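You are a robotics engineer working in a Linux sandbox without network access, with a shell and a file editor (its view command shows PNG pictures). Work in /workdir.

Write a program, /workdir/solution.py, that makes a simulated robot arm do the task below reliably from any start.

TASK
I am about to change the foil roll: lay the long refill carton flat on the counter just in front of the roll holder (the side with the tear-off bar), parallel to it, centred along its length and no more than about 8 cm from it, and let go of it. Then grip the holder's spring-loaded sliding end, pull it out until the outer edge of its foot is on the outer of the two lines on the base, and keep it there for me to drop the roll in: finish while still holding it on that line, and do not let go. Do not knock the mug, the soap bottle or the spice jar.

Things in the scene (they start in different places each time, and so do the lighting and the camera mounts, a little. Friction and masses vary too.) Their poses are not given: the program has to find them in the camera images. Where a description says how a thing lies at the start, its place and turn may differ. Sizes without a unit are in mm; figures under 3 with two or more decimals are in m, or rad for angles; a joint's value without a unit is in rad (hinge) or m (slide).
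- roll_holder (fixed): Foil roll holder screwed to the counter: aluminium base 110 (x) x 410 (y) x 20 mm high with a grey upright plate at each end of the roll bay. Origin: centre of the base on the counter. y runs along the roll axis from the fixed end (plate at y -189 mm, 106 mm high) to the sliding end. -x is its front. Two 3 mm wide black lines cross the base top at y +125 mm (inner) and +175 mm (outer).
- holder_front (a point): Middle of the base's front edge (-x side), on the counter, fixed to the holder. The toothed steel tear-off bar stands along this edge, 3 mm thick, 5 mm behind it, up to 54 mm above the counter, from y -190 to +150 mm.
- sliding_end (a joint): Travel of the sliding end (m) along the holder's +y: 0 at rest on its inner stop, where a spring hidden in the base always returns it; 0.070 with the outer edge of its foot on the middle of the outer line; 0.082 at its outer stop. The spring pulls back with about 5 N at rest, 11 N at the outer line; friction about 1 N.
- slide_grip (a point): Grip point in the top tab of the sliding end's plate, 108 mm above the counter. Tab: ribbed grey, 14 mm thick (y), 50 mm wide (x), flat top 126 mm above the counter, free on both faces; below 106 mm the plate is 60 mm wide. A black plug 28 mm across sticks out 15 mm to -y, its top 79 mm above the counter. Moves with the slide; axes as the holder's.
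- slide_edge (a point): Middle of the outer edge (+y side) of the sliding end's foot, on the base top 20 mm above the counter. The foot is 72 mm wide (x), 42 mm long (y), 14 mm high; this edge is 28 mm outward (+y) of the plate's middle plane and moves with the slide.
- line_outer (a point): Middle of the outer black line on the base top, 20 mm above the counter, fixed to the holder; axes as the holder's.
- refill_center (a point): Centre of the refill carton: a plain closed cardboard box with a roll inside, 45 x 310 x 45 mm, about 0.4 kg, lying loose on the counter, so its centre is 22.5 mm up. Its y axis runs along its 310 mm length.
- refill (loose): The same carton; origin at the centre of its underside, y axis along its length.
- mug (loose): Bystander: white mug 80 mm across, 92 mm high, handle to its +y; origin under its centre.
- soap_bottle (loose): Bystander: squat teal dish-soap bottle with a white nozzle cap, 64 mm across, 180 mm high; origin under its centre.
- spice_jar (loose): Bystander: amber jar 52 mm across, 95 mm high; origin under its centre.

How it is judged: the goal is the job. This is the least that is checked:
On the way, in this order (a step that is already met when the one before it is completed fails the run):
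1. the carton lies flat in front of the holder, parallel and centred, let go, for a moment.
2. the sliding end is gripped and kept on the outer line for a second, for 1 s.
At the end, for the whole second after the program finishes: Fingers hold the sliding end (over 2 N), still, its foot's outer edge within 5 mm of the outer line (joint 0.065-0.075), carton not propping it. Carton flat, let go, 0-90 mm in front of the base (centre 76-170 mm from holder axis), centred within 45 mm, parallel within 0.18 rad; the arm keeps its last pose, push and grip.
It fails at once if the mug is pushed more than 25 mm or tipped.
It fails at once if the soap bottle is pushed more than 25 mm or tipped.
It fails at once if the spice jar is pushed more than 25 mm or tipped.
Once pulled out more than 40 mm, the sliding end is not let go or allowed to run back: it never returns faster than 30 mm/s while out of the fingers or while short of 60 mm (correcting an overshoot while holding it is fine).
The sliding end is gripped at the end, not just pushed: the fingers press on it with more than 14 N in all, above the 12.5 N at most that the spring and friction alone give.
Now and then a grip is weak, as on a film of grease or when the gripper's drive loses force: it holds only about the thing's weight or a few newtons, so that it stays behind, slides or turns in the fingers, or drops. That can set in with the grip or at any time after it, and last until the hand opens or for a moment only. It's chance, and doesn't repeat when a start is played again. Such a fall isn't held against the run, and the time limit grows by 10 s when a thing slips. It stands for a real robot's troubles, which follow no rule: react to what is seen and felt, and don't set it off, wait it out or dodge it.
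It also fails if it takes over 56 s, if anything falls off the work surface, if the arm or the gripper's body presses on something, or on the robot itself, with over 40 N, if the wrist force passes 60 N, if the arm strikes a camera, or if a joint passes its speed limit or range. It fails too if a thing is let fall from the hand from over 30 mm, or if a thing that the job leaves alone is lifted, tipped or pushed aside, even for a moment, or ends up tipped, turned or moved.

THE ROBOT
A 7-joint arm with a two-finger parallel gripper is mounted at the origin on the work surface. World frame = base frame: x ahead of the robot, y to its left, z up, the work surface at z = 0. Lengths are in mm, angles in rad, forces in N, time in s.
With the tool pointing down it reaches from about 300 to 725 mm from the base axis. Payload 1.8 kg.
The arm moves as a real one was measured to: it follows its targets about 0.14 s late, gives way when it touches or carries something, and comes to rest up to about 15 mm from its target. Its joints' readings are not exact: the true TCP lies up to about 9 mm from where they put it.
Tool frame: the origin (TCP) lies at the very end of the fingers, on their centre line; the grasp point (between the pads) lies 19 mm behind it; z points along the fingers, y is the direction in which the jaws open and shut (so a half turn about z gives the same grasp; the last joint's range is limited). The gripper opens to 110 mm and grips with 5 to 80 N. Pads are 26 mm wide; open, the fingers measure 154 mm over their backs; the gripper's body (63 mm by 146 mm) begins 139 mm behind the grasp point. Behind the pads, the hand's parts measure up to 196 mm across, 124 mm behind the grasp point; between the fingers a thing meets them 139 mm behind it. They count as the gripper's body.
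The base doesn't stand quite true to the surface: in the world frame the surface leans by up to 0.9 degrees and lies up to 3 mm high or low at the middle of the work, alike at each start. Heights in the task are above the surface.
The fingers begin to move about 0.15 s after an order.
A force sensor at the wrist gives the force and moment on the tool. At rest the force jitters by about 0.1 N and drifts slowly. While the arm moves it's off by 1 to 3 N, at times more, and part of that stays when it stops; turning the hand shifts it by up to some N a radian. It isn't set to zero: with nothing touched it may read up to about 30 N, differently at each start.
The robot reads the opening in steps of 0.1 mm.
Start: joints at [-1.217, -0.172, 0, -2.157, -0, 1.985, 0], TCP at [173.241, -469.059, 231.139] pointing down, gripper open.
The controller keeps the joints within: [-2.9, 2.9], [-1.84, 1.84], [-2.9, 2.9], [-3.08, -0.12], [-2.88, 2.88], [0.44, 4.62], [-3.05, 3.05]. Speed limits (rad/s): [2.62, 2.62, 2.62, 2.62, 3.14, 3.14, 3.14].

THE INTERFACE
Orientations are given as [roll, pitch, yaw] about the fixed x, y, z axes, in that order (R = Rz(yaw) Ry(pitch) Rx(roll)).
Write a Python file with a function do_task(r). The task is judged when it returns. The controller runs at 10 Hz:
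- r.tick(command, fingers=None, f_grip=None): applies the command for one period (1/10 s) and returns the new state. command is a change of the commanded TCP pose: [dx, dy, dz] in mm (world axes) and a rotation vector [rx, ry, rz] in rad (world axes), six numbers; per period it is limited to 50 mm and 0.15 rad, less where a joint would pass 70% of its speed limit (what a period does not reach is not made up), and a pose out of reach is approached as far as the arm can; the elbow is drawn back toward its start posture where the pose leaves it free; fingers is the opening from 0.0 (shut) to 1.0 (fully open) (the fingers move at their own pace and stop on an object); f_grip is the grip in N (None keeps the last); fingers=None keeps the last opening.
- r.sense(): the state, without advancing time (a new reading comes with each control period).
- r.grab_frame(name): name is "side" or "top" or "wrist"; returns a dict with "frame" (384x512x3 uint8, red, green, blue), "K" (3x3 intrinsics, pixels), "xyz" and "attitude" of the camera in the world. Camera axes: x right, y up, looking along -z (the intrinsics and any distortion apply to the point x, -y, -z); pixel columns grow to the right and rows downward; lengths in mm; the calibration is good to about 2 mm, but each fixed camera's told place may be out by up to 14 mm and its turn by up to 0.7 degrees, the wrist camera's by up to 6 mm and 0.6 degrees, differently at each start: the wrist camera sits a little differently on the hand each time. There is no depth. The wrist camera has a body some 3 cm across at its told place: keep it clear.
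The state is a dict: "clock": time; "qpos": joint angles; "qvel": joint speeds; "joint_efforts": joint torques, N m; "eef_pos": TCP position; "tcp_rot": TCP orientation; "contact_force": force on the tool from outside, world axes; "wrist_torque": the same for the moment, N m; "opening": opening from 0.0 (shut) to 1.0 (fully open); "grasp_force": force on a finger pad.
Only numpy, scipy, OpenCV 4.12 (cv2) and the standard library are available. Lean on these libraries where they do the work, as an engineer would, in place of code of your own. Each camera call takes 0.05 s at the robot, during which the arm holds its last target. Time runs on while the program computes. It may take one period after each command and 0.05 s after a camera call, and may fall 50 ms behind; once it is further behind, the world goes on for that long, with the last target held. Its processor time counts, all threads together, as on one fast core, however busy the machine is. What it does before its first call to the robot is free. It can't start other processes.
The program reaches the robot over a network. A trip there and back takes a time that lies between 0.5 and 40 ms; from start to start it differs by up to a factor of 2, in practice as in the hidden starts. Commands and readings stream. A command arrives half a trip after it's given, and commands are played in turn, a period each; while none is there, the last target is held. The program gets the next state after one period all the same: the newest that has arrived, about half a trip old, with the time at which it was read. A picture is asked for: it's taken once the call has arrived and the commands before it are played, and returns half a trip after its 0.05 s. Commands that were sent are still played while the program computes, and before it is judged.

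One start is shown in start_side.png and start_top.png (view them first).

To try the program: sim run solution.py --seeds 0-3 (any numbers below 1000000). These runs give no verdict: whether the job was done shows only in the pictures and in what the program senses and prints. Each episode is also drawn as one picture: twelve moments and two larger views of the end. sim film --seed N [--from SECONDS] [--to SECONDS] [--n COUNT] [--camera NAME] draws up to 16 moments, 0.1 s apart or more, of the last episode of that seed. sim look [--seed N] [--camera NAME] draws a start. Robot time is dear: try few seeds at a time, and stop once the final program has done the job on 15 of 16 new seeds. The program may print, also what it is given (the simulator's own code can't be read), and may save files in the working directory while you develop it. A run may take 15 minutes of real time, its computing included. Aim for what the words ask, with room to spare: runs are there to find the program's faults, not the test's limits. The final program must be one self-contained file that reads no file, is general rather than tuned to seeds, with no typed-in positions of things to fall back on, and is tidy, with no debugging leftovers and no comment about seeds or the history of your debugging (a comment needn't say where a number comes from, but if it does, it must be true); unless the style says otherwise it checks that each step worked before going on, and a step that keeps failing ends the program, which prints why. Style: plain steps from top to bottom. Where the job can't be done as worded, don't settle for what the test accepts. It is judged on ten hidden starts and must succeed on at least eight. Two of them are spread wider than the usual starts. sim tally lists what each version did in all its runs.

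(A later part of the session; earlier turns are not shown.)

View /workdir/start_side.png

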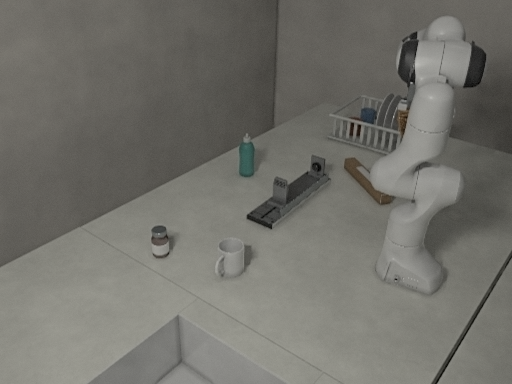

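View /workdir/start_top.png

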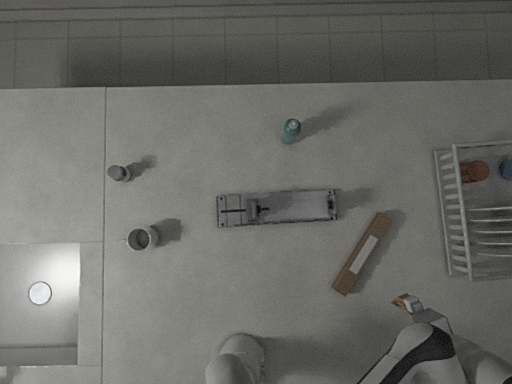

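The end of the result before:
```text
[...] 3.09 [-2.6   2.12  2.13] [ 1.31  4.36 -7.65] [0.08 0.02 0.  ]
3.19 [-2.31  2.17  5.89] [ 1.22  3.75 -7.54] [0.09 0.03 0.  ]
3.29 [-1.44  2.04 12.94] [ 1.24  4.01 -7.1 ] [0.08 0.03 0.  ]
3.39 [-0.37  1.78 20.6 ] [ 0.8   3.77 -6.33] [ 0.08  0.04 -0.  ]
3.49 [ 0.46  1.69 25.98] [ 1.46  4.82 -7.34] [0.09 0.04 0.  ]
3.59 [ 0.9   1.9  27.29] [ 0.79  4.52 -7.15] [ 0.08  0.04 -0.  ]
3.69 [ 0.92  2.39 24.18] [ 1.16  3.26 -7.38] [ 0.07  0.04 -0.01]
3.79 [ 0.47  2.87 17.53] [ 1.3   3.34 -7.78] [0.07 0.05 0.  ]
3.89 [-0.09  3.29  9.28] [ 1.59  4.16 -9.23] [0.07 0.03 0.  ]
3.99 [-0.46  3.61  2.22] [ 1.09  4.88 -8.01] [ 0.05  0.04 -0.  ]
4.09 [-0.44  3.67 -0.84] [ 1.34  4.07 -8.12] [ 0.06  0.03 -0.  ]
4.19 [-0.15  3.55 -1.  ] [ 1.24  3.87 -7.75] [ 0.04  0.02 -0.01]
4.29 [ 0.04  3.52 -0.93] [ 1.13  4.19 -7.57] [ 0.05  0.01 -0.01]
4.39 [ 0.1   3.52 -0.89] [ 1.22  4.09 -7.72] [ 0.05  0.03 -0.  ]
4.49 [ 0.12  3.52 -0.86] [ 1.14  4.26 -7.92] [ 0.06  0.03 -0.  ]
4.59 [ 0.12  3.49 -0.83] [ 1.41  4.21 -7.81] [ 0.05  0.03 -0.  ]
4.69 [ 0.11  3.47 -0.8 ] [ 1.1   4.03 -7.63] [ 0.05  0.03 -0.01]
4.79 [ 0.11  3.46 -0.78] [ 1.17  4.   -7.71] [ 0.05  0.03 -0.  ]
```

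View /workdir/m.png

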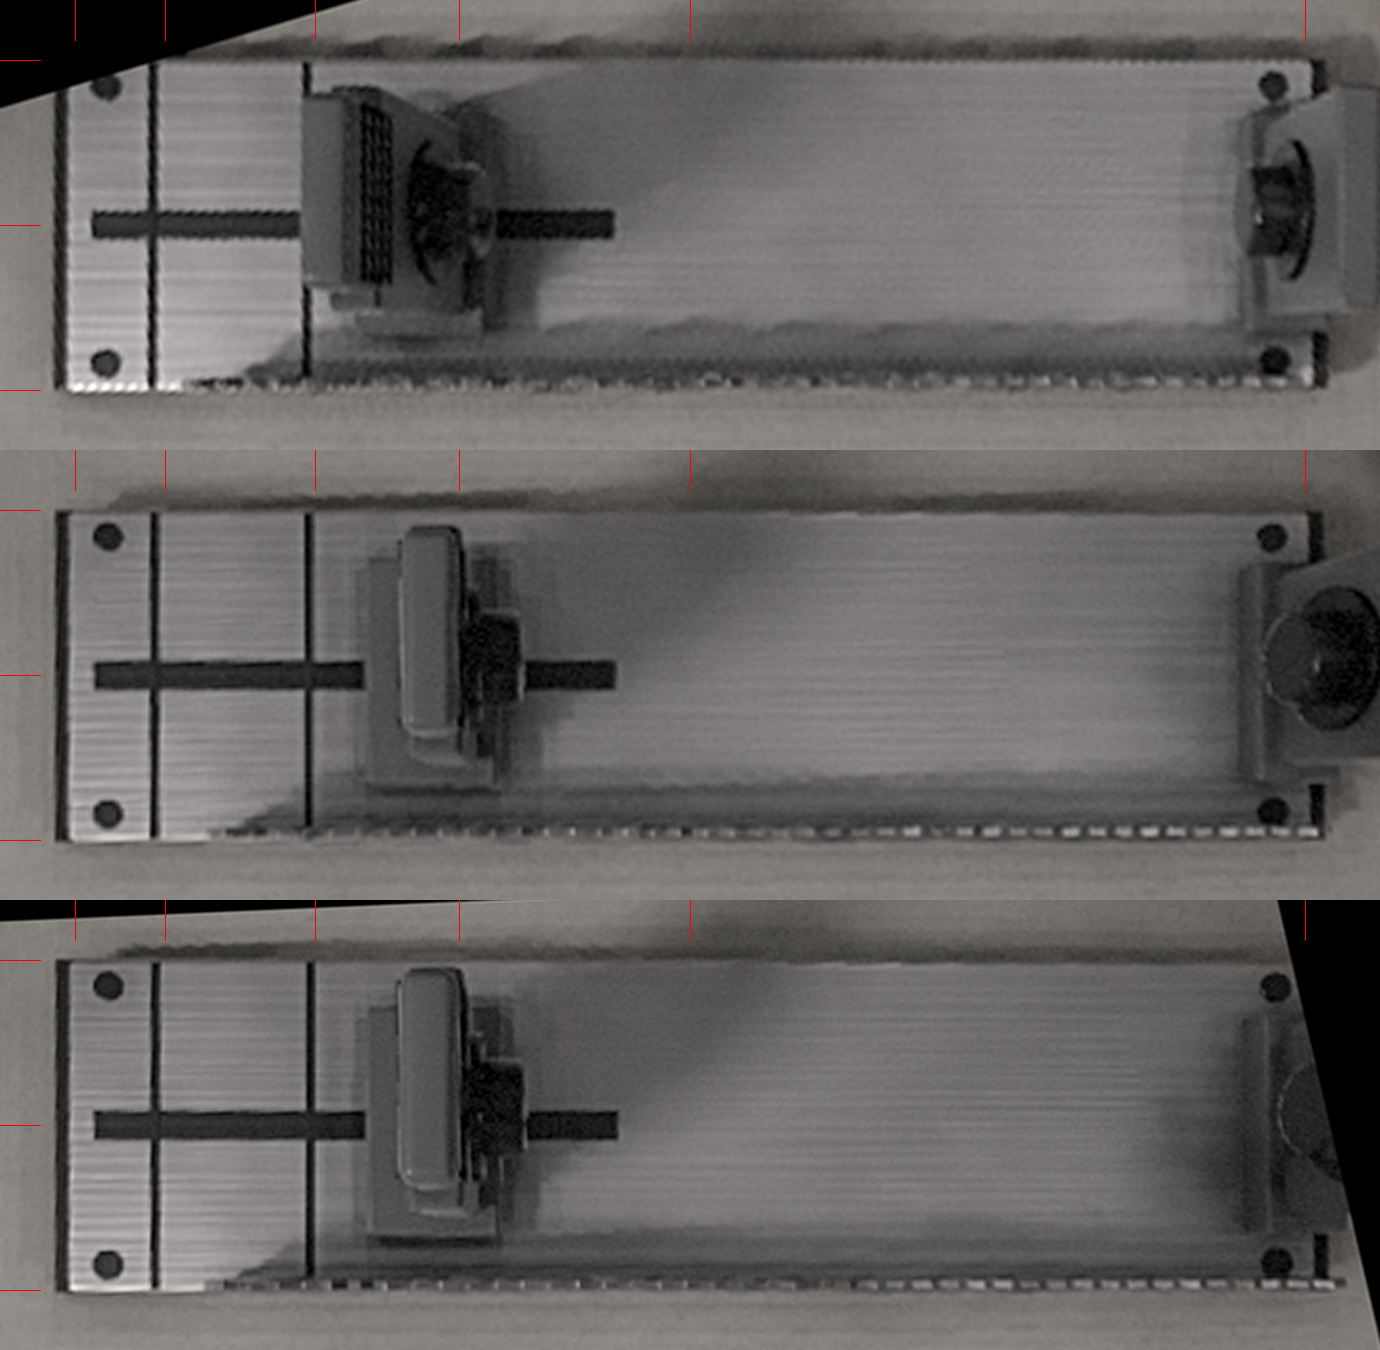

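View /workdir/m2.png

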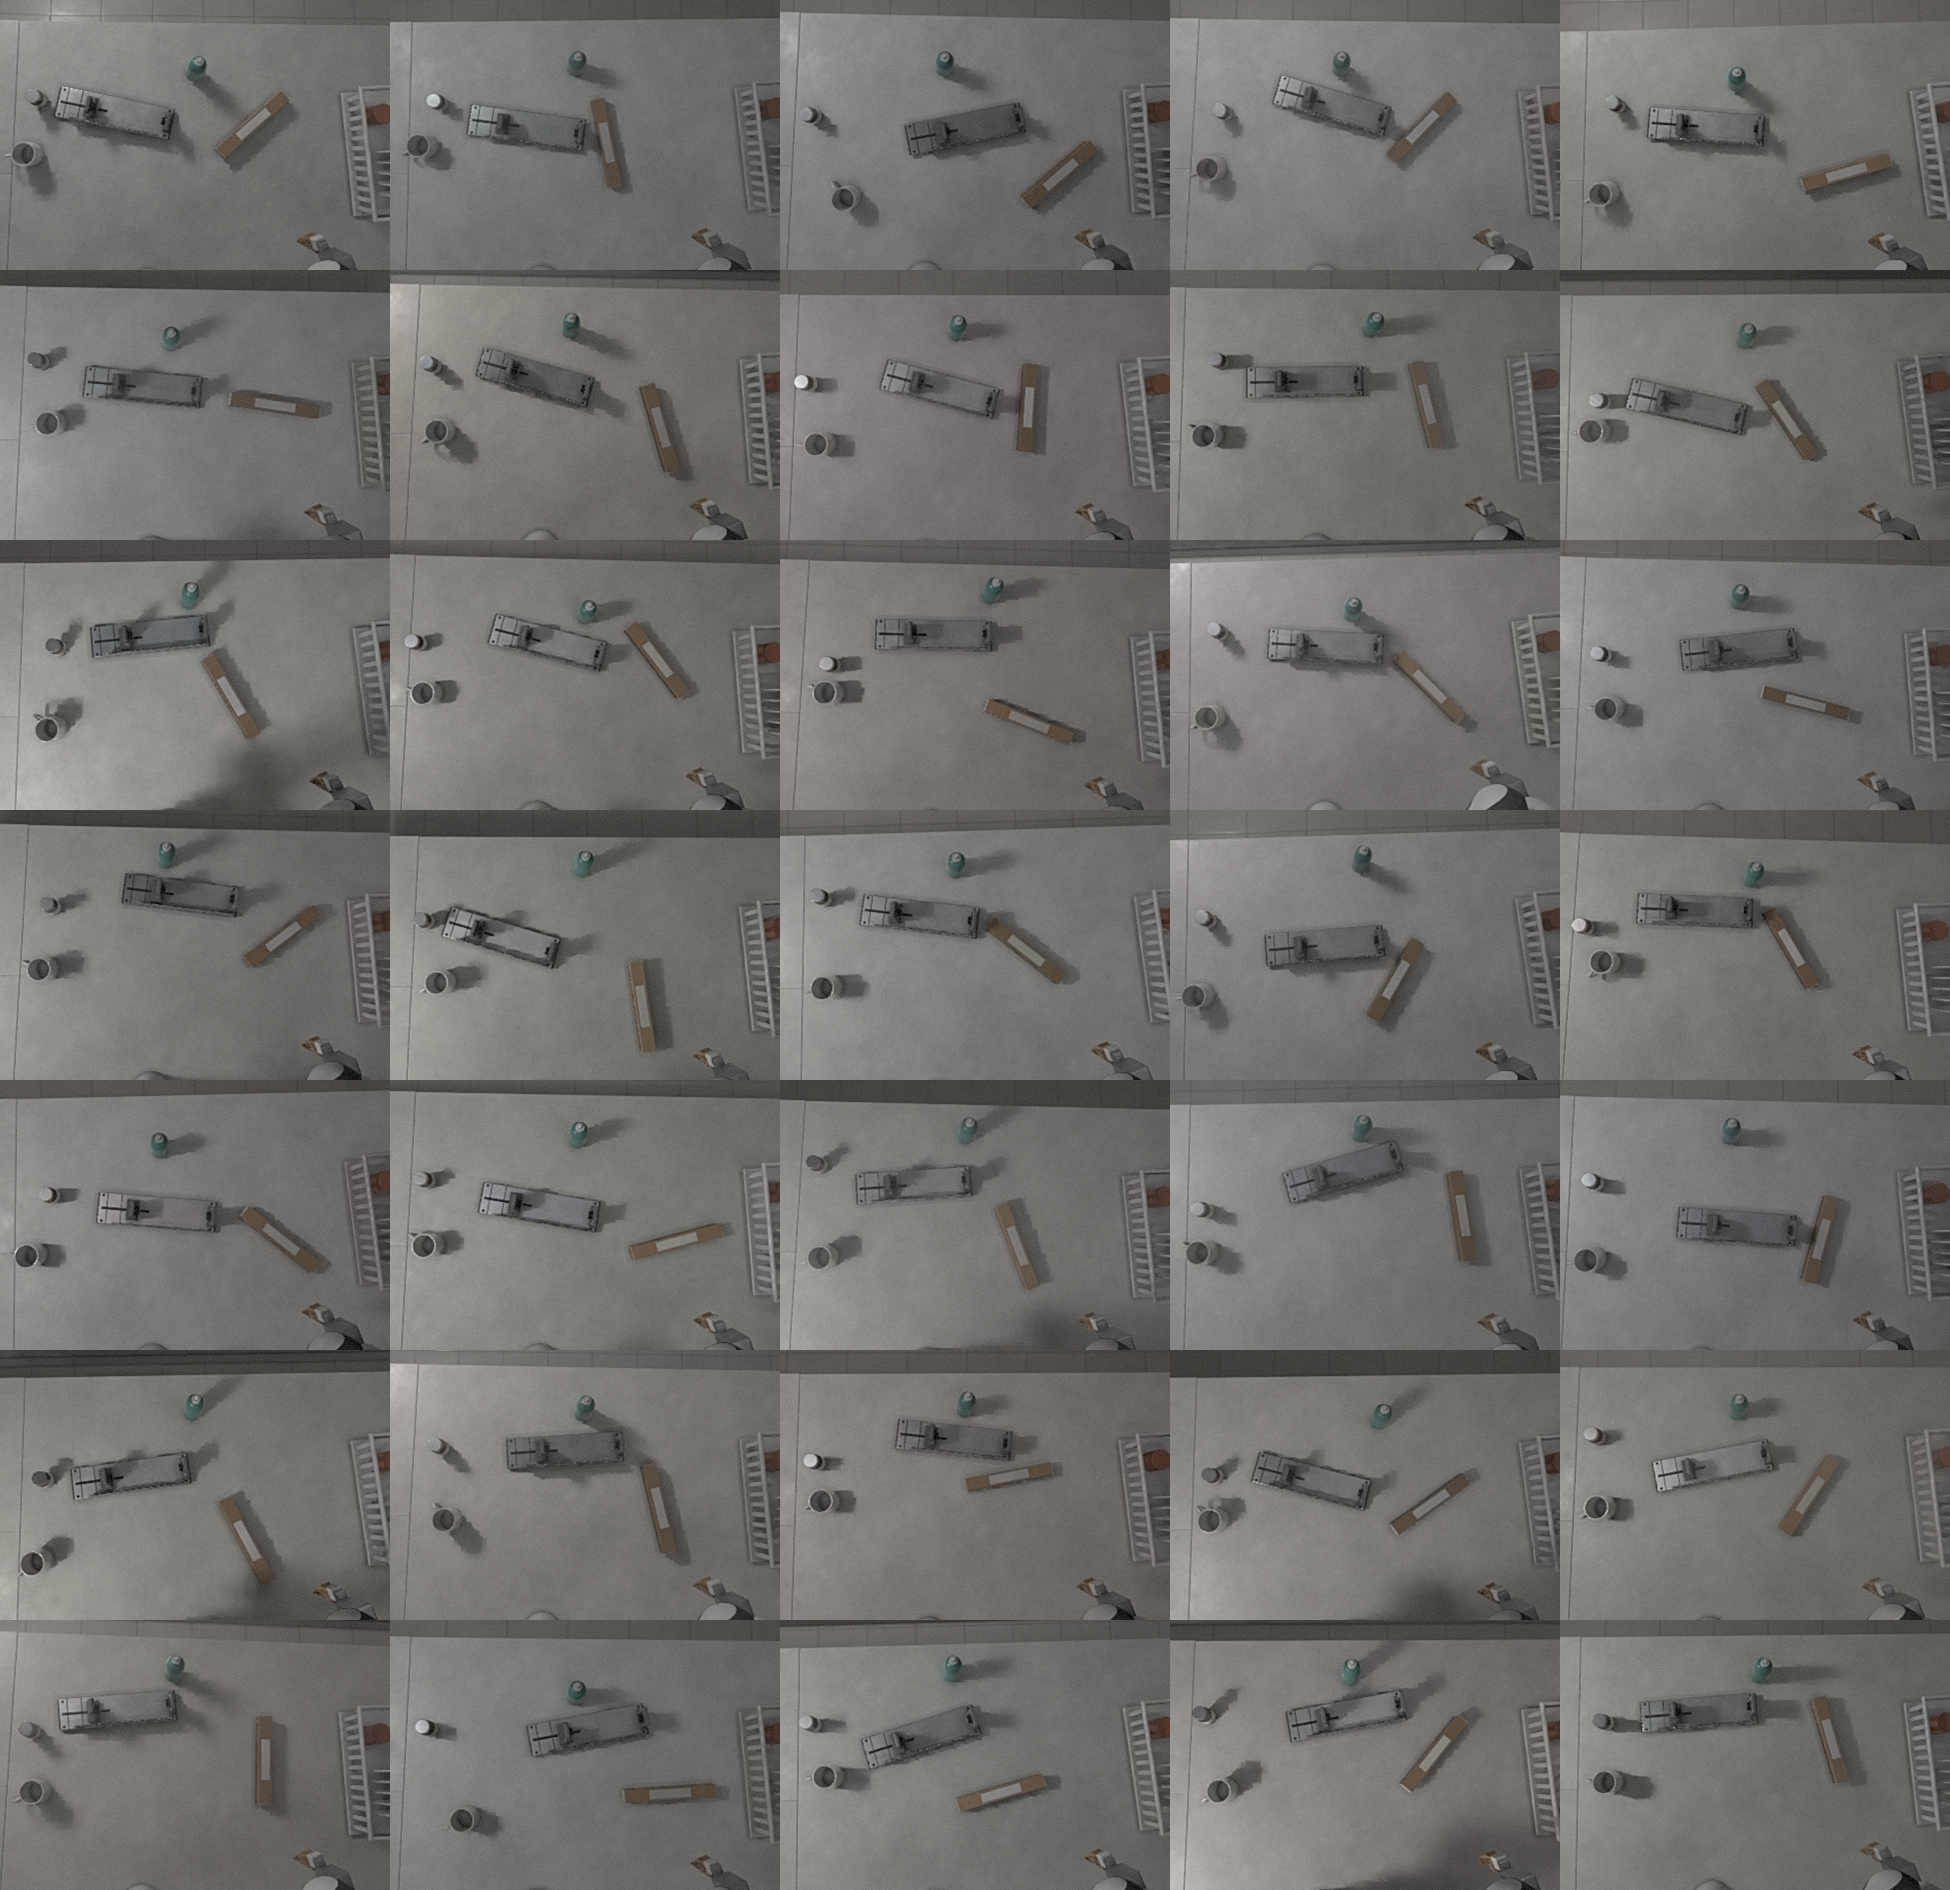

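```bash
cd /workdir; cat > solution.py <<'E'
"""Lay the refill carton in front of the foil holder, then pull the sliding end to the outer line and hold it.

Lengths are in mm. A pose is [x, y, z, yaw]; for a thing, z is the height of the counter under it.
"""
import cv2
import numpy as np
from scipy.ndimage import gaussian_filter1d, map_coordinates
from scipy.optimize import differential_evolution, least_squares, minimize
from scipy.spatial import ConvexHull
from scipy.spatial.transform import Rotation

cv2.setNumThreads(1)

# The carton, with x along its length, and where it is to lie in the holder's frame.
CARTON_LENGTH, CARTON_SIDE = 310.0, 45.0
CARTON_GOAL = (-117.0, 0.0, 0.0, np.pi / 2)

# The holder, in its own frame. Its dark marks are boxes (x from, x to, y from, y to) on the base top.
BASE_HALF, BASE_TOP, FOOT_TOP = (55.0, 207.0), 20.0, 34.0
TAB_Y, FOOT_EDGE_Y, OUTER_LINE_Y = 77.0, 105.0, 175.0
TRAVEL = OUTER_LINE_Y - FOOT_EDGE_Y
TAB_THICKNESS = 14.0
MARKS = [(-54, 54, 173.5, 176.5), (-54, 54, 123.5, 126.5),         # the two lines
         (-4.5, 4.5, 110, 195), (-4.5, 4.5, 25, 50),               # the slot, either side of the foot
         (-54, 54, 203, 207), (-54, 54, -207, -203)]               # the end caps
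MARKS += [(x - 4, x + 4, y - 4, y + 4) for x in (-45, 45) for y in (-190, 190)]    # the screws

# The hand.
FULL_OPENING = 110.0
FINGERTIPS = np.array([[11.0, -55.3, 0.0], [11.0, 55.3, 0.0]])     # corners nearest the camera, hand open
GRIP_FORCE = 40.0
CARTON_OPENING, TAB_OPENING = 68.0, 50.0
CARTON_GRIP_Z, TAB_GRIP_Z = 11.0, 95.0                             # fingertips above the counter
CARRY_LIFT = 25.0
LOOK_Z = 205.0
REACH = (310.0, 715.0)
TRIES = 4


class StepFailed(Exception):
    """A step cannot be completed; the message says why."""


# ---------------------------------------------------------------- geometry

def turn(yaw):
    return Rotation.from_euler("z", yaw).as_matrix()


def to_world(pose, points):
    return np.asarray(points, float) @ turn(pose[3]).T + pose[:3]


def to_local(pose, points):
    return (np.asarray(points, float) - pose[:3]) @ turn(pose[3])


def relative(pose, x=0.0, y=0.0, z=0.0, yaw=0.0):
    """The world pose of a pose given in the frame of `pose`."""
    return np.append(to_world(pose, [x, y, z]), pose[3] + yaw)


def half_turn_near(yaw, near):
    """`yaw` plus the number of half turns that brings it closest to `near`."""
    return yaw + np.pi * np.round((near - yaw) / np.pi)


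def grid(xs, ys, z):
    x, y = np.meshgrid(xs, ys, indexing="ij")
    return np.stack([x, y, np.full(x.shape, z)], axis=-1)


def sample(image, pixels):
    return map_coordinates(image, [pixels[..., 1], pixels[..., 0]], order=1)


# ---------------------------------------------------------------- seeing

class View:
    """A picture and its camera; `shift` corrects the camera's told place, along its own axes."""

    def __init__(self, shot, shift=(0.0, 0.0, 0.0)):
        self.rgb = shot["frame"].astype(np.float32)
        self.K = np.asarray(shot["K"])
        self.axes = Rotation.from_euler("xyz", shot["attitude"]).as_matrix() * [1, -1, -1]
        self.place = shot["xyz"] + self.axes @ shift

    def project(self, points, shift=0.0):
        ray = ((points - self.place) @ self.axes - shift) @ self.K.T
        return ray[..., :2] / ray[..., 2:]

    def rectify(self, image, points):
        """The values of `image` where a grid of world points is seen."""
        return cv2.remap(image, self.project(points).astype(np.float32), None, cv2.INTER_LINEAR)

    def brightness(self):
        return np.log(self.rgb.mean(axis=2) + 10)

    def brownness(self):
        """About 0 on the counter and 0.2 on cardboard or a finger, whatever the light."""
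        rgb = cv2.GaussianBlur(self.rgb, (0, 0), 0.8)
        tint = (rgb[..., 0] - rgb[..., 2]) / (rgb.sum(axis=2) + 30)
        return tint - np.median(tint[::4, ::4])

    def dark_marks(self):
        """How much darker than their surroundings marks up to about 15 mm across are."""
        size = int(8 * self.K[0, 0] / self.place[2]) * 2 + 3
        disc = cv2.getStructuringElement(cv2.MORPH_ELLIPSE, (size, size))
        return cv2.morphologyEx(cv2.GaussianBlur(self.brightness(), (0, 0), 0.6), cv2.MORPH_BLACKHAT, disc)


def best_match(view, image, template, cell, height, around, span, yaws):
    """Pose and correlation of a flat template at `height`, within `span` of the pose `around`."""
    xs, ys = (cell * (np.arange(n + 2 * int(span / cell)) - (n - 1) / 2 - int(span / cell)) for n in template.shape)
    points = grid(xs, ys, height)
    best = (around, -1.0)
    for yaw in yaws:
        frame = relative(around, yaw=yaw)
        patch = view.rectify(image, to_world(frame, points))
        scores = cv2.matchTemplate(patch, template, cv2.TM_CCOEFF_NORMED)
        _, score, _, (col, row) = cv2.minMaxLoc(scores)
        if score > best[1]:
            best = (relative(frame, cell * (row - int(span / cell)), cell * (col - int(span / cell))), score)
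    return best


def on_marks(points):
    x, y = points[..., 0], points[..., 1]
    return np.any([(x > x0) & (x < x1) & (y > y0) & (y < y1) for x0, x1, y0, y1 in MARKS], axis=0)


def find_holder(view, around, span, yaw_span):
    """The holder's pose, by the pattern of dark marks on its base, or None."""
    cell = 3
    fine = on_marks(grid(np.arange(-71.5, 72), np.arange(-224.5, 225), 0.0)).astype(np.float32)
    template = cv2.resize(cv2.GaussianBlur(fine, (0, 0), 2), None, fx=1 / cell, fy=1 / cell,
                          interpolation=cv2.INTER_AREA)
    marks = cv2.GaussianBlur(view.dark_marks(), (0, 0), 2 * view.K[0, 0] / view.place[2])
    pose, score = best_match(view, marks, template, cell, BASE_TOP, around, span,
                             np.arange(-yaw_span, yaw_span, 0.03))
    print(f"holder match {score:.2f}")
    return pose if score > 0.3 else None


def fit_holder(view, guess):
    """Refine the holder's pose, height included, so that its model marks fall on the dark ones."""
    points = grid(np.arange(-54, 55, 2.0), np.arange(-207, 208, 1.0), BASE_TOP)
    points = points[on_marks(points)]
    marks, unit = view.dark_marks(), np.array([1, 1, 2, 0.006])
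    for blur in (2.5, 0.8):
        image = cv2.GaussianBlur(marks, (0, 0), blur)
        fit = minimize(lambda p: -sample(image, view.project(to_world(guess + p * unit, points))).mean(),
                       np.zeros(4), method="Nelder-Mead",
                       options={"initial_simplex": np.vstack([np.zeros(4), blur * np.eye(4)]), "xatol": 0.1})
        guess = guess + fit.x * unit
    return guess


def find_carton(view, around, span, hidden=None):
    """The carton's pose, by its brown outline, or None. `hidden` masks what the hand covers."""
    brown = view.brownness()
    if hidden is None:
        hidden = np.zeros(brown.shape, np.uint8)
    brown[hidden > 0] = 0

    cell = 5
    cells = grid(np.arange(-180, 181, cell), np.arange(-50, 51, cell), 0.0)
    template = (np.abs(cells[..., :2]) <= [CARTON_LENGTH / 2, CARTON_SIDE / 2]).all(axis=-1).astype(np.float32)
    template[(np.abs(cells[..., :2]) <= [75, 12]).all(axis=-1)] = 0.3          # the white label
    # A little fixed noise keeps blank patches from correlating by chance.
    noise = np.random.default_rng(0).normal(0, 0.01, brown.shape).astype(np.float32)
    guess, score = best_match(view, np.clip(brown, 0, 0.2) + noise, template, cell, 0.8 * CARTON_SIDE,
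                              around, span, np.arange(-np.pi / 2, np.pi / 2, 0.07))
    print(f"carton match {score:.2f}")
    if score < 0.45:
        return None

    corners = np.array([(x * CARTON_LENGTH / 2, y * CARTON_SIDE / 2, z * CARTON_SIDE)
                        for x in (-1, 1) for y in (-1, 1) for z in (0, 1)])

    def outside(pose, pixels):
        sides = ConvexHull(view.project(to_world(pose, corners))).equations
        return (pixels @ sides[:, :2].T + sides[:, 2]).max(axis=1)

    contours, _ = cv2.findContours((brown > 0.085).astype(np.uint8), cv2.RETR_EXTERNAL, cv2.CHAIN_APPROX_NONE)
    outline = np.vstack(contours)[:, 0]
    cut_off = cv2.dilate(hidden, np.ones((5, 5), np.uint8), borderType=cv2.BORDER_CONSTANT, borderValue=1)
    outline = outline[cut_off[outline[:, 1], outline[:, 0]] == 0]
    outline = outline[np.abs(outside(guess, outline)) < 20 * view.K[0, 0] / view.place[2]]
    if len(outline) < 40:
        return None
    unit = np.array([1, 1, 1, 0.005])
    for tolerance in (4.0, 1.0):
        fit = least_squares(lambda p: np.append(outside(guess + p * unit, outline) + 0.5,
                                                0.3 * (guess[2] + p[2] - around[2])),
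                            np.zeros(4), loss="cauchy", f_scale=tolerance, max_nfev=25)
        guess = guess + fit.x * unit
    return guess


def fingertips_in_world(state):
    return Rotation.from_euler("xyz", state["tcp_rot"]).apply(FINGERTIPS) + state["eef_pos"]


def wrist_camera_shift(view, state):
    """How far the wrist camera sits from its told place, from where it sees the open fingertips."""
    tips = fingertips_in_world(state)
    brown = view.brownness() > 0.06
    seen = []
    for u, v in np.round(view.project(tips)).astype(int):
        rows, cols = np.nonzero(brown[v - 18:v + 25, u - 20:u + 21])
        if len(rows) == 0:
            return np.zeros(3)
        top = rows <= rows.min() + 1
        seen.append((u - 20 + cols[top].mean(), v - 18 + rows.min()))
    shift = least_squares(lambda s: (view.project(tips, s) - seen).ravel(), np.zeros(3)).x
    print("tips", seen, shift)
    return shift if np.linalg.norm(shift) < 12 else np.zeros(3)


def hand_mask(view, state):
    """The part of a wrist picture that the open hand covers."""
    mask = np.zeros(view.rgb.shape[:2], np.uint8)
    outline = np.array([(-8, -8), (-8, 40), (75, 175), (300, 175), (300, 100), (120, 25), (8, -8)])
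    for tip, side in zip(sorted(view.project(fingertips_in_world(state)).tolist()), (-1, 1)):
        cv2.fillPoly(mask, [np.int32(tip + outline * [side, 1])], 1)
    mask[-24:] = 1
    return mask


def line_error(view, holder, expected):
    """How far the foot's outer edge is beyond the outer line, both seen in one picture, or None.

    The line is read beside the foot; the edge is where the foot stops covering the black slot.
    """
    image, step = view.brightness(), 0.25

    def profile(xs, y_middle, y_span, z):
        ys = y_middle + np.arange(-y_span, y_span, step)
        return ys, view.rectify(image, to_world(holder, grid(xs, ys, z))).mean(axis=0)

    ys, across = profile(np.arange(40.0, 51), OUTER_LINE_Y - 1, 10, BASE_TOP)
    darkness = gaussian_filter1d(across, 1.3 / step, order=2) * (1.3 / step) ** 2
    line = ys[darkness.argmax()]
    ys, along = profile(np.arange(-2.0, 2.5, 0.5), line + expected, 11, FOOT_TOP)
    drop = -gaussian_filter1d(along, 0.8 / step, order=1) / step
    print(f"line {line:.1f} ({darkness.max():.2f}) edge {ys[drop.argmax()]:.1f} ({drop.max():.2f})")
    if darkness.max() < 0.05 or drop.max() < 0.04:
        return None
    return ys[drop.argmax()] - line


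# ---------------------------------------------------------------- planning

MAP_CELL = 5.0
MAP_POINTS = grid(np.arange(0, 900, MAP_CELL), np.arange(-800, 800, MAP_CELL), 0.0)


def map_clutter(view, carton, holder):
    """Distance over the counter to the nearest other thing, taken as any sharp edge in the top view."""
    edges = cv2.Canny(cv2.GaussianBlur(view.rgb, (0, 0), 1.0).astype(np.uint8), 50, 90)
    taken = view.rectify(cv2.dilate(edges, np.ones((2, 2), np.uint8)), MAP_POINTS + [0, 0, 30]) > 100
    for pose, half in ((carton, (CARTON_LENGTH / 2, CARTON_SIDE / 2)), (holder, BASE_HALF)):
        taken &= (np.abs(to_local(pose, MAP_POINTS)[..., :2]) > np.add(half, 45)).any(axis=-1)
    return MAP_CELL * cv2.distanceTransform((~taken).astype(np.uint8), cv2.DIST_L2, 5)


def plan_carry(carton, holder, clutter):
    """A smooth, low route for the carton round the holder and the clutter, as rows of poses.

    The yaws are the hand's, chosen among the half turns to keep the last joint near mid-range.
    """
    goal = relative(holder, *CARTON_GOAL)
    t = np.linspace(0, 1, 30)[:, None, None]
    spine = np.linspace(-1, 1, 11)[:, None, None] * (CARTON_LENGTH / 2 - 12)
    cos, sin = np.cos(holder[3]), np.sin(holder[3])

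    def routes(bends, start, end):
        """Cubic Bezier curves, indexed [step, coordinate, candidate]."""
        bends = np.insert(bends.reshape(2, 3, -1), 2, 0.0, axis=1)
        straight = (1 - t) * start[:, None] + t * end[:, None]
        return straight + 3 * t * (1 - t) * ((1 - t) * bends[0] + t * bends[1])

    def cost(bends, start, end):
        route = routes(bends, start, end)
        x, y, _, yaw = route.transpose(1, 0, 2)
        px, py = x + spine * np.cos(yaw), y + spine * np.sin(yaw)
        dx, dy = px - holder[0], py - holder[1]
        to_holder = np.abs([dx * cos + dy * sin, dy * cos - dx * sin]) - np.reshape(BASE_HALF, (2, 1, 1, 1))
        to_holder = np.hypot(*np.maximum(to_holder, 0)) + np.minimum(to_holder.max(axis=0), 0)
        cell = [(px - MAP_POINTS[0, 0, 0]) / MAP_CELL, (py - MAP_POINTS[0, 0, 1]) / MAP_CELL]
        to_clutter = map_coordinates(clutter, cell, order=0, mode="nearest")
        radius = np.hypot(x, y)
        crowding = (3 * np.maximum(65 - to_holder.min(axis=0), 0) ** 2
                    + 0.5 * np.maximum(90 - to_clutter.min(axis=0), 0) ** 2
                    + 3 * (radius - np.clip(radius, *REACH)) ** 2)
        steps = np.linalg.norm(np.diff(route, axis=0) * [[1], [1], [1], [150]], axis=1)
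        return np.sqrt(len(steps) * (steps ** 2).sum(axis=0)) + crowding.mean(axis=0)

    plans = []
    shortest = half_turn_near(goal[3], carton[3]) - carton[3]
    for swing in (shortest, shortest - np.pi * np.sign(shortest)):
        bearings = np.arctan2(carton[1], carton[0]) + np.arctan2(goal[1], goal[0])
        yaw = half_turn_near(carton[3], (bearings - swing) / 2)
        ends = np.append(carton[:3], yaw), np.append(goal[:3], yaw + swing)
        fit = differential_evolution(cost, [(-300, 150), (-250, 250), (-1, 1)] * 2, args=ends, popsize=8,
                                     maxiter=35, polish=False, vectorized=True, updating="deferred", seed=0)
        plans.append((fit.fun, routes(fit.x, *ends)[..., 0]))
    return min(plans, key=lambda plan: plan[0])[1]


# ---------------------------------------------------------------- moving

class Arm:
    """Moves the hand, pointing down, along smooth paths and trims away its steady error."""

    def __init__(self, robot):
        self.robot = robot
        self.state = robot.sense()
        self.target = self.pose()
        self.earlier = [self.target, self.target]
        self.camera_shift = np.zeros(3)

    def pose(self):
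        return np.append(self.state["eef_pos"], self.state["tcp_rot"][2])

    def opening(self):
        return self.state["opening"] * FULL_OPENING

    def force(self):
        return np.asarray(self.state["contact_force"])

    def error(self, pose):
        """The move, as a command, from where the hand is to `pose`."""
        wanted = Rotation.from_euler("xyz", [np.pi, 0, pose[3]])
        twist = wanted * Rotation.from_euler("xyz", self.state["tcp_rot"]).inv()
        return np.append(pose[:3] - self.state["eef_pos"], twist.as_rotvec())

    def tick(self, target=None, trim=0.0, opening=None):
        """One period. The trim compares the hand with the target of two periods ago, as it follows late."""
        target = self.target if target is None else target
        step = target - self.target
        lagging = self.error(0.8 * self.earlier[0] + 0.2 * self.earlier[1])
        limit = np.array([6, 6, 6, 0.03, 0.03, 0.03])
        command = np.insert(step, 3, [0, 0]) + trim * np.clip(lagging, -limit, limit)
        self.earlier = [self.earlier[1], self.target]
        self.target = target
        fingers = None if opening is None else opening / FULL_OPENING
        self.state = self.robot.tick(command, fingers=fingers, f_grip=GRIP_FORCE)

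    def wait(self, ticks, opening=None):
        for _ in range(ticks):
            self.tick(opening=opening)

    def follow(self, poses, speed, trim=0.15, opening=None, stop=None):
        """Move through `poses` at a peak `speed` in mm/s; False if `stop()` ended the move early."""
        path = np.vstack([self.target, poses])
        along = np.append(0, np.cumsum(np.linalg.norm(np.diff(path, axis=0) * [1, 1, 1, 280], axis=1)))
        ticks = int(max(15.7 * along[-1] / speed, 0.9 * np.sqrt(along[-1]), 1)) + 1
        for share in (1 - np.cos(np.linspace(0, np.pi, ticks + 1)[1:])) / 2:
            self.tick(np.array([np.interp(share * along[-1], along, c) for c in path.T]), trim, opening)
            if stop is not None and stop():
                return False
        return True

    def settle(self, tolerance):
        """Trim until the hand is at rest within `tolerance` of its target, for two seconds at most."""
        for count in range(20):
            before = self.pose()
            self.tick(trim=0.25)
            still = np.linalg.norm((self.pose() - before)[:3]) < 0.8
            if count >= 2 and still and np.linalg.norm(self.error(self.target)[:3]) < tolerance:
                return

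    def lower(self, z, speed, force_limit):
        """Go straight down to height `z`; False if the hand met something on the way."""
        free = self.force()[2]
        reached = self.follow([*self.target[:2], z, self.target[3]], speed, trim=[0.2, 0.2, 0, 0.2, 0.2, 0.2],
                              stop=lambda: self.force()[2] - free > force_limit)
        return reached

    def rise(self, z, opening=None):
        self.follow([*self.target[:2], z, self.target[3]], 300, opening=opening)

    def grip(self, width):
        """Close the fingers; True if they press on something about `width` thick."""
        self.wait(3, opening=0.0)
        for _ in range(10):
            before = self.opening()
            self.tick()
            if abs(self.opening() - before) < 0.3:
                break
        return self.holds(width)

    def holds(self, width):
        return abs(self.opening() - width) < 6 and self.state["grasp_force"] > 0.4 * GRIP_FORCE

    def look(self):
        view = View(self.robot.grab_frame("wrist"), self.camera_shift)
        self.state = self.robot.sense()
        return view


# ---------------------------------------------------------------- the steps

def survey(robot):
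    """Find the holder, the carton and the clutter in the top view."""
    middle = np.array([np.mean(REACH), 0.0, 0.0, 0.0])
    for _ in range(TRIES):
        view = View(robot.grab_frame("top"))
        holder = find_holder(view, middle, span=270, yaw_span=0.9)
        carton = find_carton(view, middle, span=560)
        if holder is not None and carton is not None:
            return holder, carton, map_clutter(view, carton, holder)
    raise StepFailed("the top camera does not show both the holder and the carton")


def look_at_carton(arm, guess):
    """Hover over the carton with the hand open and measure its pose."""
    for _ in range(TRIES):
        arm.follow(relative(guess, z=LOOK_Z), 380, opening=FULL_OPENING)
        arm.settle(8)
        if not arm.camera_shift.any():
            arm.camera_shift = wrist_camera_shift(arm.look(), arm.state)
        view = arm.look()
        carton = find_carton(view, guess, span=120, hidden=hand_mask(view, arm.state))
        if carton is None:
            continue
        carton[3] = half_turn_near(carton[3], guess[3])
        if np.linalg.norm((carton - guess)[:2]) < 40 and abs(carton[3] - guess[3]) < 0.2:
            return carton
        guess = carton
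    raise StepFailed("the wrist camera does not find the carton")


def carry_carton(arm, route):
    """Grip the carton by its middle, carry it low along the route, set it down and let go."""
    arm.follow(relative(route[0], z=CARTON_SIDE + 25), 300, opening=CARTON_OPENING)
    arm.settle(2)
    arm.lower(route[0, 2] + CARTON_GRIP_Z, 90, force_limit=10)
    arm.wait(2)
    if arm.grip(CARTON_SIDE):
        route = route + [0, 0, arm.pose()[2] - route[0, 2] + CARRY_LIFT, 0]

        def slipped():
            return not arm.holds(CARTON_SIDE)

        if arm.follow(route[0], 120, stop=slipped) and arm.follow(route, 260, stop=slipped):
            arm.settle(4)
            arm.lower(route[-1, 2] - CARRY_LIFT - 6, 40, force_limit=6)
            arm.wait(1)
        else:
            print("the carton slipped")
    else:
        print("the grip on the carton is not firm")
    arm.wait(5, opening=CARTON_OPENING)


def look_at_both(arm, holder):
    """Rise and measure the holder and the carton in one wrist picture; the carton may be None."""
    arm.rise(holder[2] + 135)
    arm.follow(relative(holder, x=-125, z=240), 380, opening=FULL_OPENING)
    arm.settle(8)
    for _ in range(TRIES):
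        view = arm.look()
        rough = find_holder(view, holder, span=45, yaw_span=0.1)
        if rough is not None:
            holder = fit_holder(view, rough)
            return holder, find_carton(view, relative(holder, *CARTON_GOAL), 150, hand_mask(view, arm.state))
    raise StepFailed("the wrist camera does not find the holder")


def in_place(carton, holder):
    x, y, _ = to_local(holder, carton[:3])
    skew = half_turn_near(carton[3] - holder[3], CARTON_GOAL[3]) - CARTON_GOAL[3]
    print(f"carton: {-x - BASE_HALF[0] - CARTON_SIDE / 2:.0f} mm from the base, {y:.0f} mm off centre, "
          f"{skew:.2f} rad askew")
    return abs(x - CARTON_GOAL[0]) < 28 and abs(y) < 25 and abs(skew) < 0.09


def grip_tab(arm, holder):
    """Grip the tab of the sliding end across its thickness; returns the holder's pose as seen from close by."""
    for _ in range(TRIES):
        arm.follow(relative(holder, y=TAB_Y, z=150), 300, opening=TAB_OPENING)
        arm.settle(2.5)
        holder = fit_holder(arm.look(), holder)
        arm.follow(relative(holder, y=TAB_Y, z=140), 100)
        clear = arm.lower(holder[2] + TAB_GRIP_Z, 90, force_limit=8)
        if clear:
            arm.settle(1.5)
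            if arm.grip(TAB_THICKNESS):
                return holder
        print("the grip on the sliding end is not firm")
        arm.wait(5, opening=TAB_OPENING)
        arm.rise(holder[2] + 150)
    raise StepFailed("the sliding end could not be gripped")


def pull_to_line(arm, holder):
    """Pull the gripped tab until its foot is seen on the outer line, and watch it stay there."""
    start = to_local(holder, arm.pose()[:3])[1]
    print("rest", line_error(arm.look(), holder, -TRAVEL))
    arm.follow(relative(arm.target, y=TRAVEL), 60, trim=0)
    for _ in range(10):
        arm.wait(4)
        expected = to_local(holder, arm.pose()[:3])[1] - start - TRAVEL
        error = line_error(arm.look(), holder, expected)
        print("exp", expected, "err", error)
        if abs(error) < 1:
            break
        arm.follow(relative(arm.target, y=-error), 20, trim=0)
    arm.wait(15)
    print(line_error(arm.look(), holder, 0))


def do_task(r):
    try:
        arm = Arm(r)
        holder, seen, clutter = survey(r)

        # The wrist camera's view of the carton also tells how far out the top camera is.
        route = plan_carry(seen, holder, clutter)
        carton = look_at_carton(arm, np.append(route[0, :2], [0.0, route[0, 3]]))
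        print("top", holder, seen, "wrist", carton)
        holder[:3] = holder[0] + carton[0] - seen[0], holder[1] + carton[1] - seen[1], carton[2]

        for _ in range(TRIES):
            carry_carton(arm, plan_carry(carton, holder, clutter))
            let_go_at = np.append(arm.pose()[:2], [holder[2], arm.target[3]])
            holder, carton = look_at_both(arm, holder)
            print("both", holder, carton)
            if carton is not None and in_place(carton, holder):
                break
            carton = look_at_carton(arm, let_go_at if carton is None else carton)
        else:
            raise StepFailed("the carton could not be laid in front of the holder")

        holder = grip_tab(arm, holder)
        print("close", holder)
        pull_to_line(arm, holder)
    except StepFailed as why:
        print(f"Stopped: {why}.")
E
cat > wrap.txt <<'E'

_task=do_task
def do_task(r):
    import pickle,time
    np.set_printoptions(precision=2,suppress=True)
    log=[];shots=[]
    class W:
        def tick(s,c,fingers=None,f_grip=None):
            st=r.tick(c,fingers=fingers,f_grip=f_grip);log.append((np.array(c),fingers,st));return st
        def sense(s):return r.sense()
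        def grab_frame(s,n):
            f=r.grab_frame(n);shots.append((n,f,r.sense()));return f
    try:_task(W())
    finally:
        tag='%d'%(abs(shots[0][1]['xyz'][0])*1000%100000);print('tag',tag)
        pickle.dump((log,shots),open(f'd/r{tag}.pkl','wb'))
E
cat > t2.py <<'E'
import pickle,time,io,contextlib,sys,glob
from solution import *
np.set_printoptions(precision=2,suppress=True,linewidth=150)
p=pickle.load(open('d/p0.pkl','rb'))
ims=[]
for i in list(range(1,13))+list(range(15,51)):
    f=dict(p['top']);f['frame']=cv2.imread(f'pics/look_{i}.png')[...,::-1].copy()
    class R:
        def grab_frame(s,n):return f
    t=time.process_time();b=io.StringIO()
    with contextlib.redirect_stdout(b):h,c,cl=survey(R())
    t1=time.process_time();route=plan_carry(c,h,cl);t2=time.process_time()
    v=View(f);im=f['frame'][...,::-1].copy()
    for u in v.project(MAP_POINTS[cl==0]+[0,0,30]):cv2.circle(im,tuple(np.int32(u)),0,(0,255,255))
    def box(p,a,b,z,col):cv2.polylines(im,[np.int32(v.project(to_world(p,[(a,b,z),(a,-b,z),(-a,-b,z),(-a,b,z)]))*16)],True,col,1,cv2.LINE_AA,4)
    box(h,55,207,20,(0,0,255))
    for q in route[::4]:box(q,155,22.5,45,(255,100,0))
    box(route[-1],155,22.5,45,(0,255,0))
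    gaps=[]
    for q in route:
        P=np.abs(to_local(h,to_world(q,grid(np.linspace(-155,155,32),[-22.5,22.5],0.)))[...,:2])-BASE_HALF
        gaps.append(np.hypot(*np.maximum(P,0).T).min())
    print(i,b.getvalue().split(),h,c,'%.2f %.2f'%(t1-t,t2-t1),'gap %.0f %.0f'%(gaps[0],min(gaps)),route[[0,-1],3],int(np.hypot(*route.T[:2]).min()))
    ims.append(im[70:370,90:480])
cv2.imwrite('m.png',np.vstack([np.hstack(ims[i*5:i*5+5]) for i in range(5)]))
cv2.imwrite('m2.png',np.vstack([np.hstack((ims+ims)[i*5:i*5+5]) for i in range(5,10)]))
E
OMP_NUM_THREADS=1 OPENBLAS_NUM_THREADS=1 python t2.py
```

View /workdir/m.png

```text
1 ['holder', 'match', '0.64', 'carton', 'match', '0.73'] [596.21  77.73   0.    -0.3 ] [ 491.01 -237.49  -66.97    0.26] 0.67 0.06 gap 50 39 [ 0.26 -1.87] 401
2 ['holder', 'match', '0.43', 'carton', 'match', '0.79'] [704.93  47.03   0.     0.27] [ 477.3  -481.9  -119.25    0.96] 0.71 0.05 gap 235 39 [-2.18 -1.3 ] 364
3 ['holder', 'match', '0.67', 'carton', 'match', '0.78'] [512.76  68.41   0.    -0.27] [ 446.5  -278.3  -109.     -0.32] 0.76 0.06 gap 118 40 [-0.32 -1.84] 342
4 ['holder', 'match', '0.59', 'carton', 'match', '0.72'] [623.5  39.    0.    0. ] [ 436.3  -344.46   -0.09    0.22] 0.73 0.05 gap 120 39 [ 0.22 -1.57] 452
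5 ['holder', 'match', '0.50', 'carton', 'match', '0.72'] [587.42 -89.22   0.    -0.27] [ 479.4  -445.57 -145.3    -0.51] 0.70 0.05 gap 127 39 [-0.51 -1.84] 444
6 ['holder', 'match', '0.69', 'carton', 'match', '0.78'] [516.6   84.11   0.    -0.12] [ 380.04 -314.45  -93.18   -1.01] 0.63 0.07 gap 132 39 [-1.01 -1.69] 302
Traceback (most recent call last):
  File "/workdir/t2.py", line 11, in <module>
    with contextlib.redirect_stdout(b):h,c,cl=survey(R())
                                              ~~~~~~^^^^^
  File "/workdir/solution.py", line 415, in survey
    raise StepFailed("the top camera does not show both the holder and the carton")
solution.StepFailed: the top camera does not show both the holder and the carton
```

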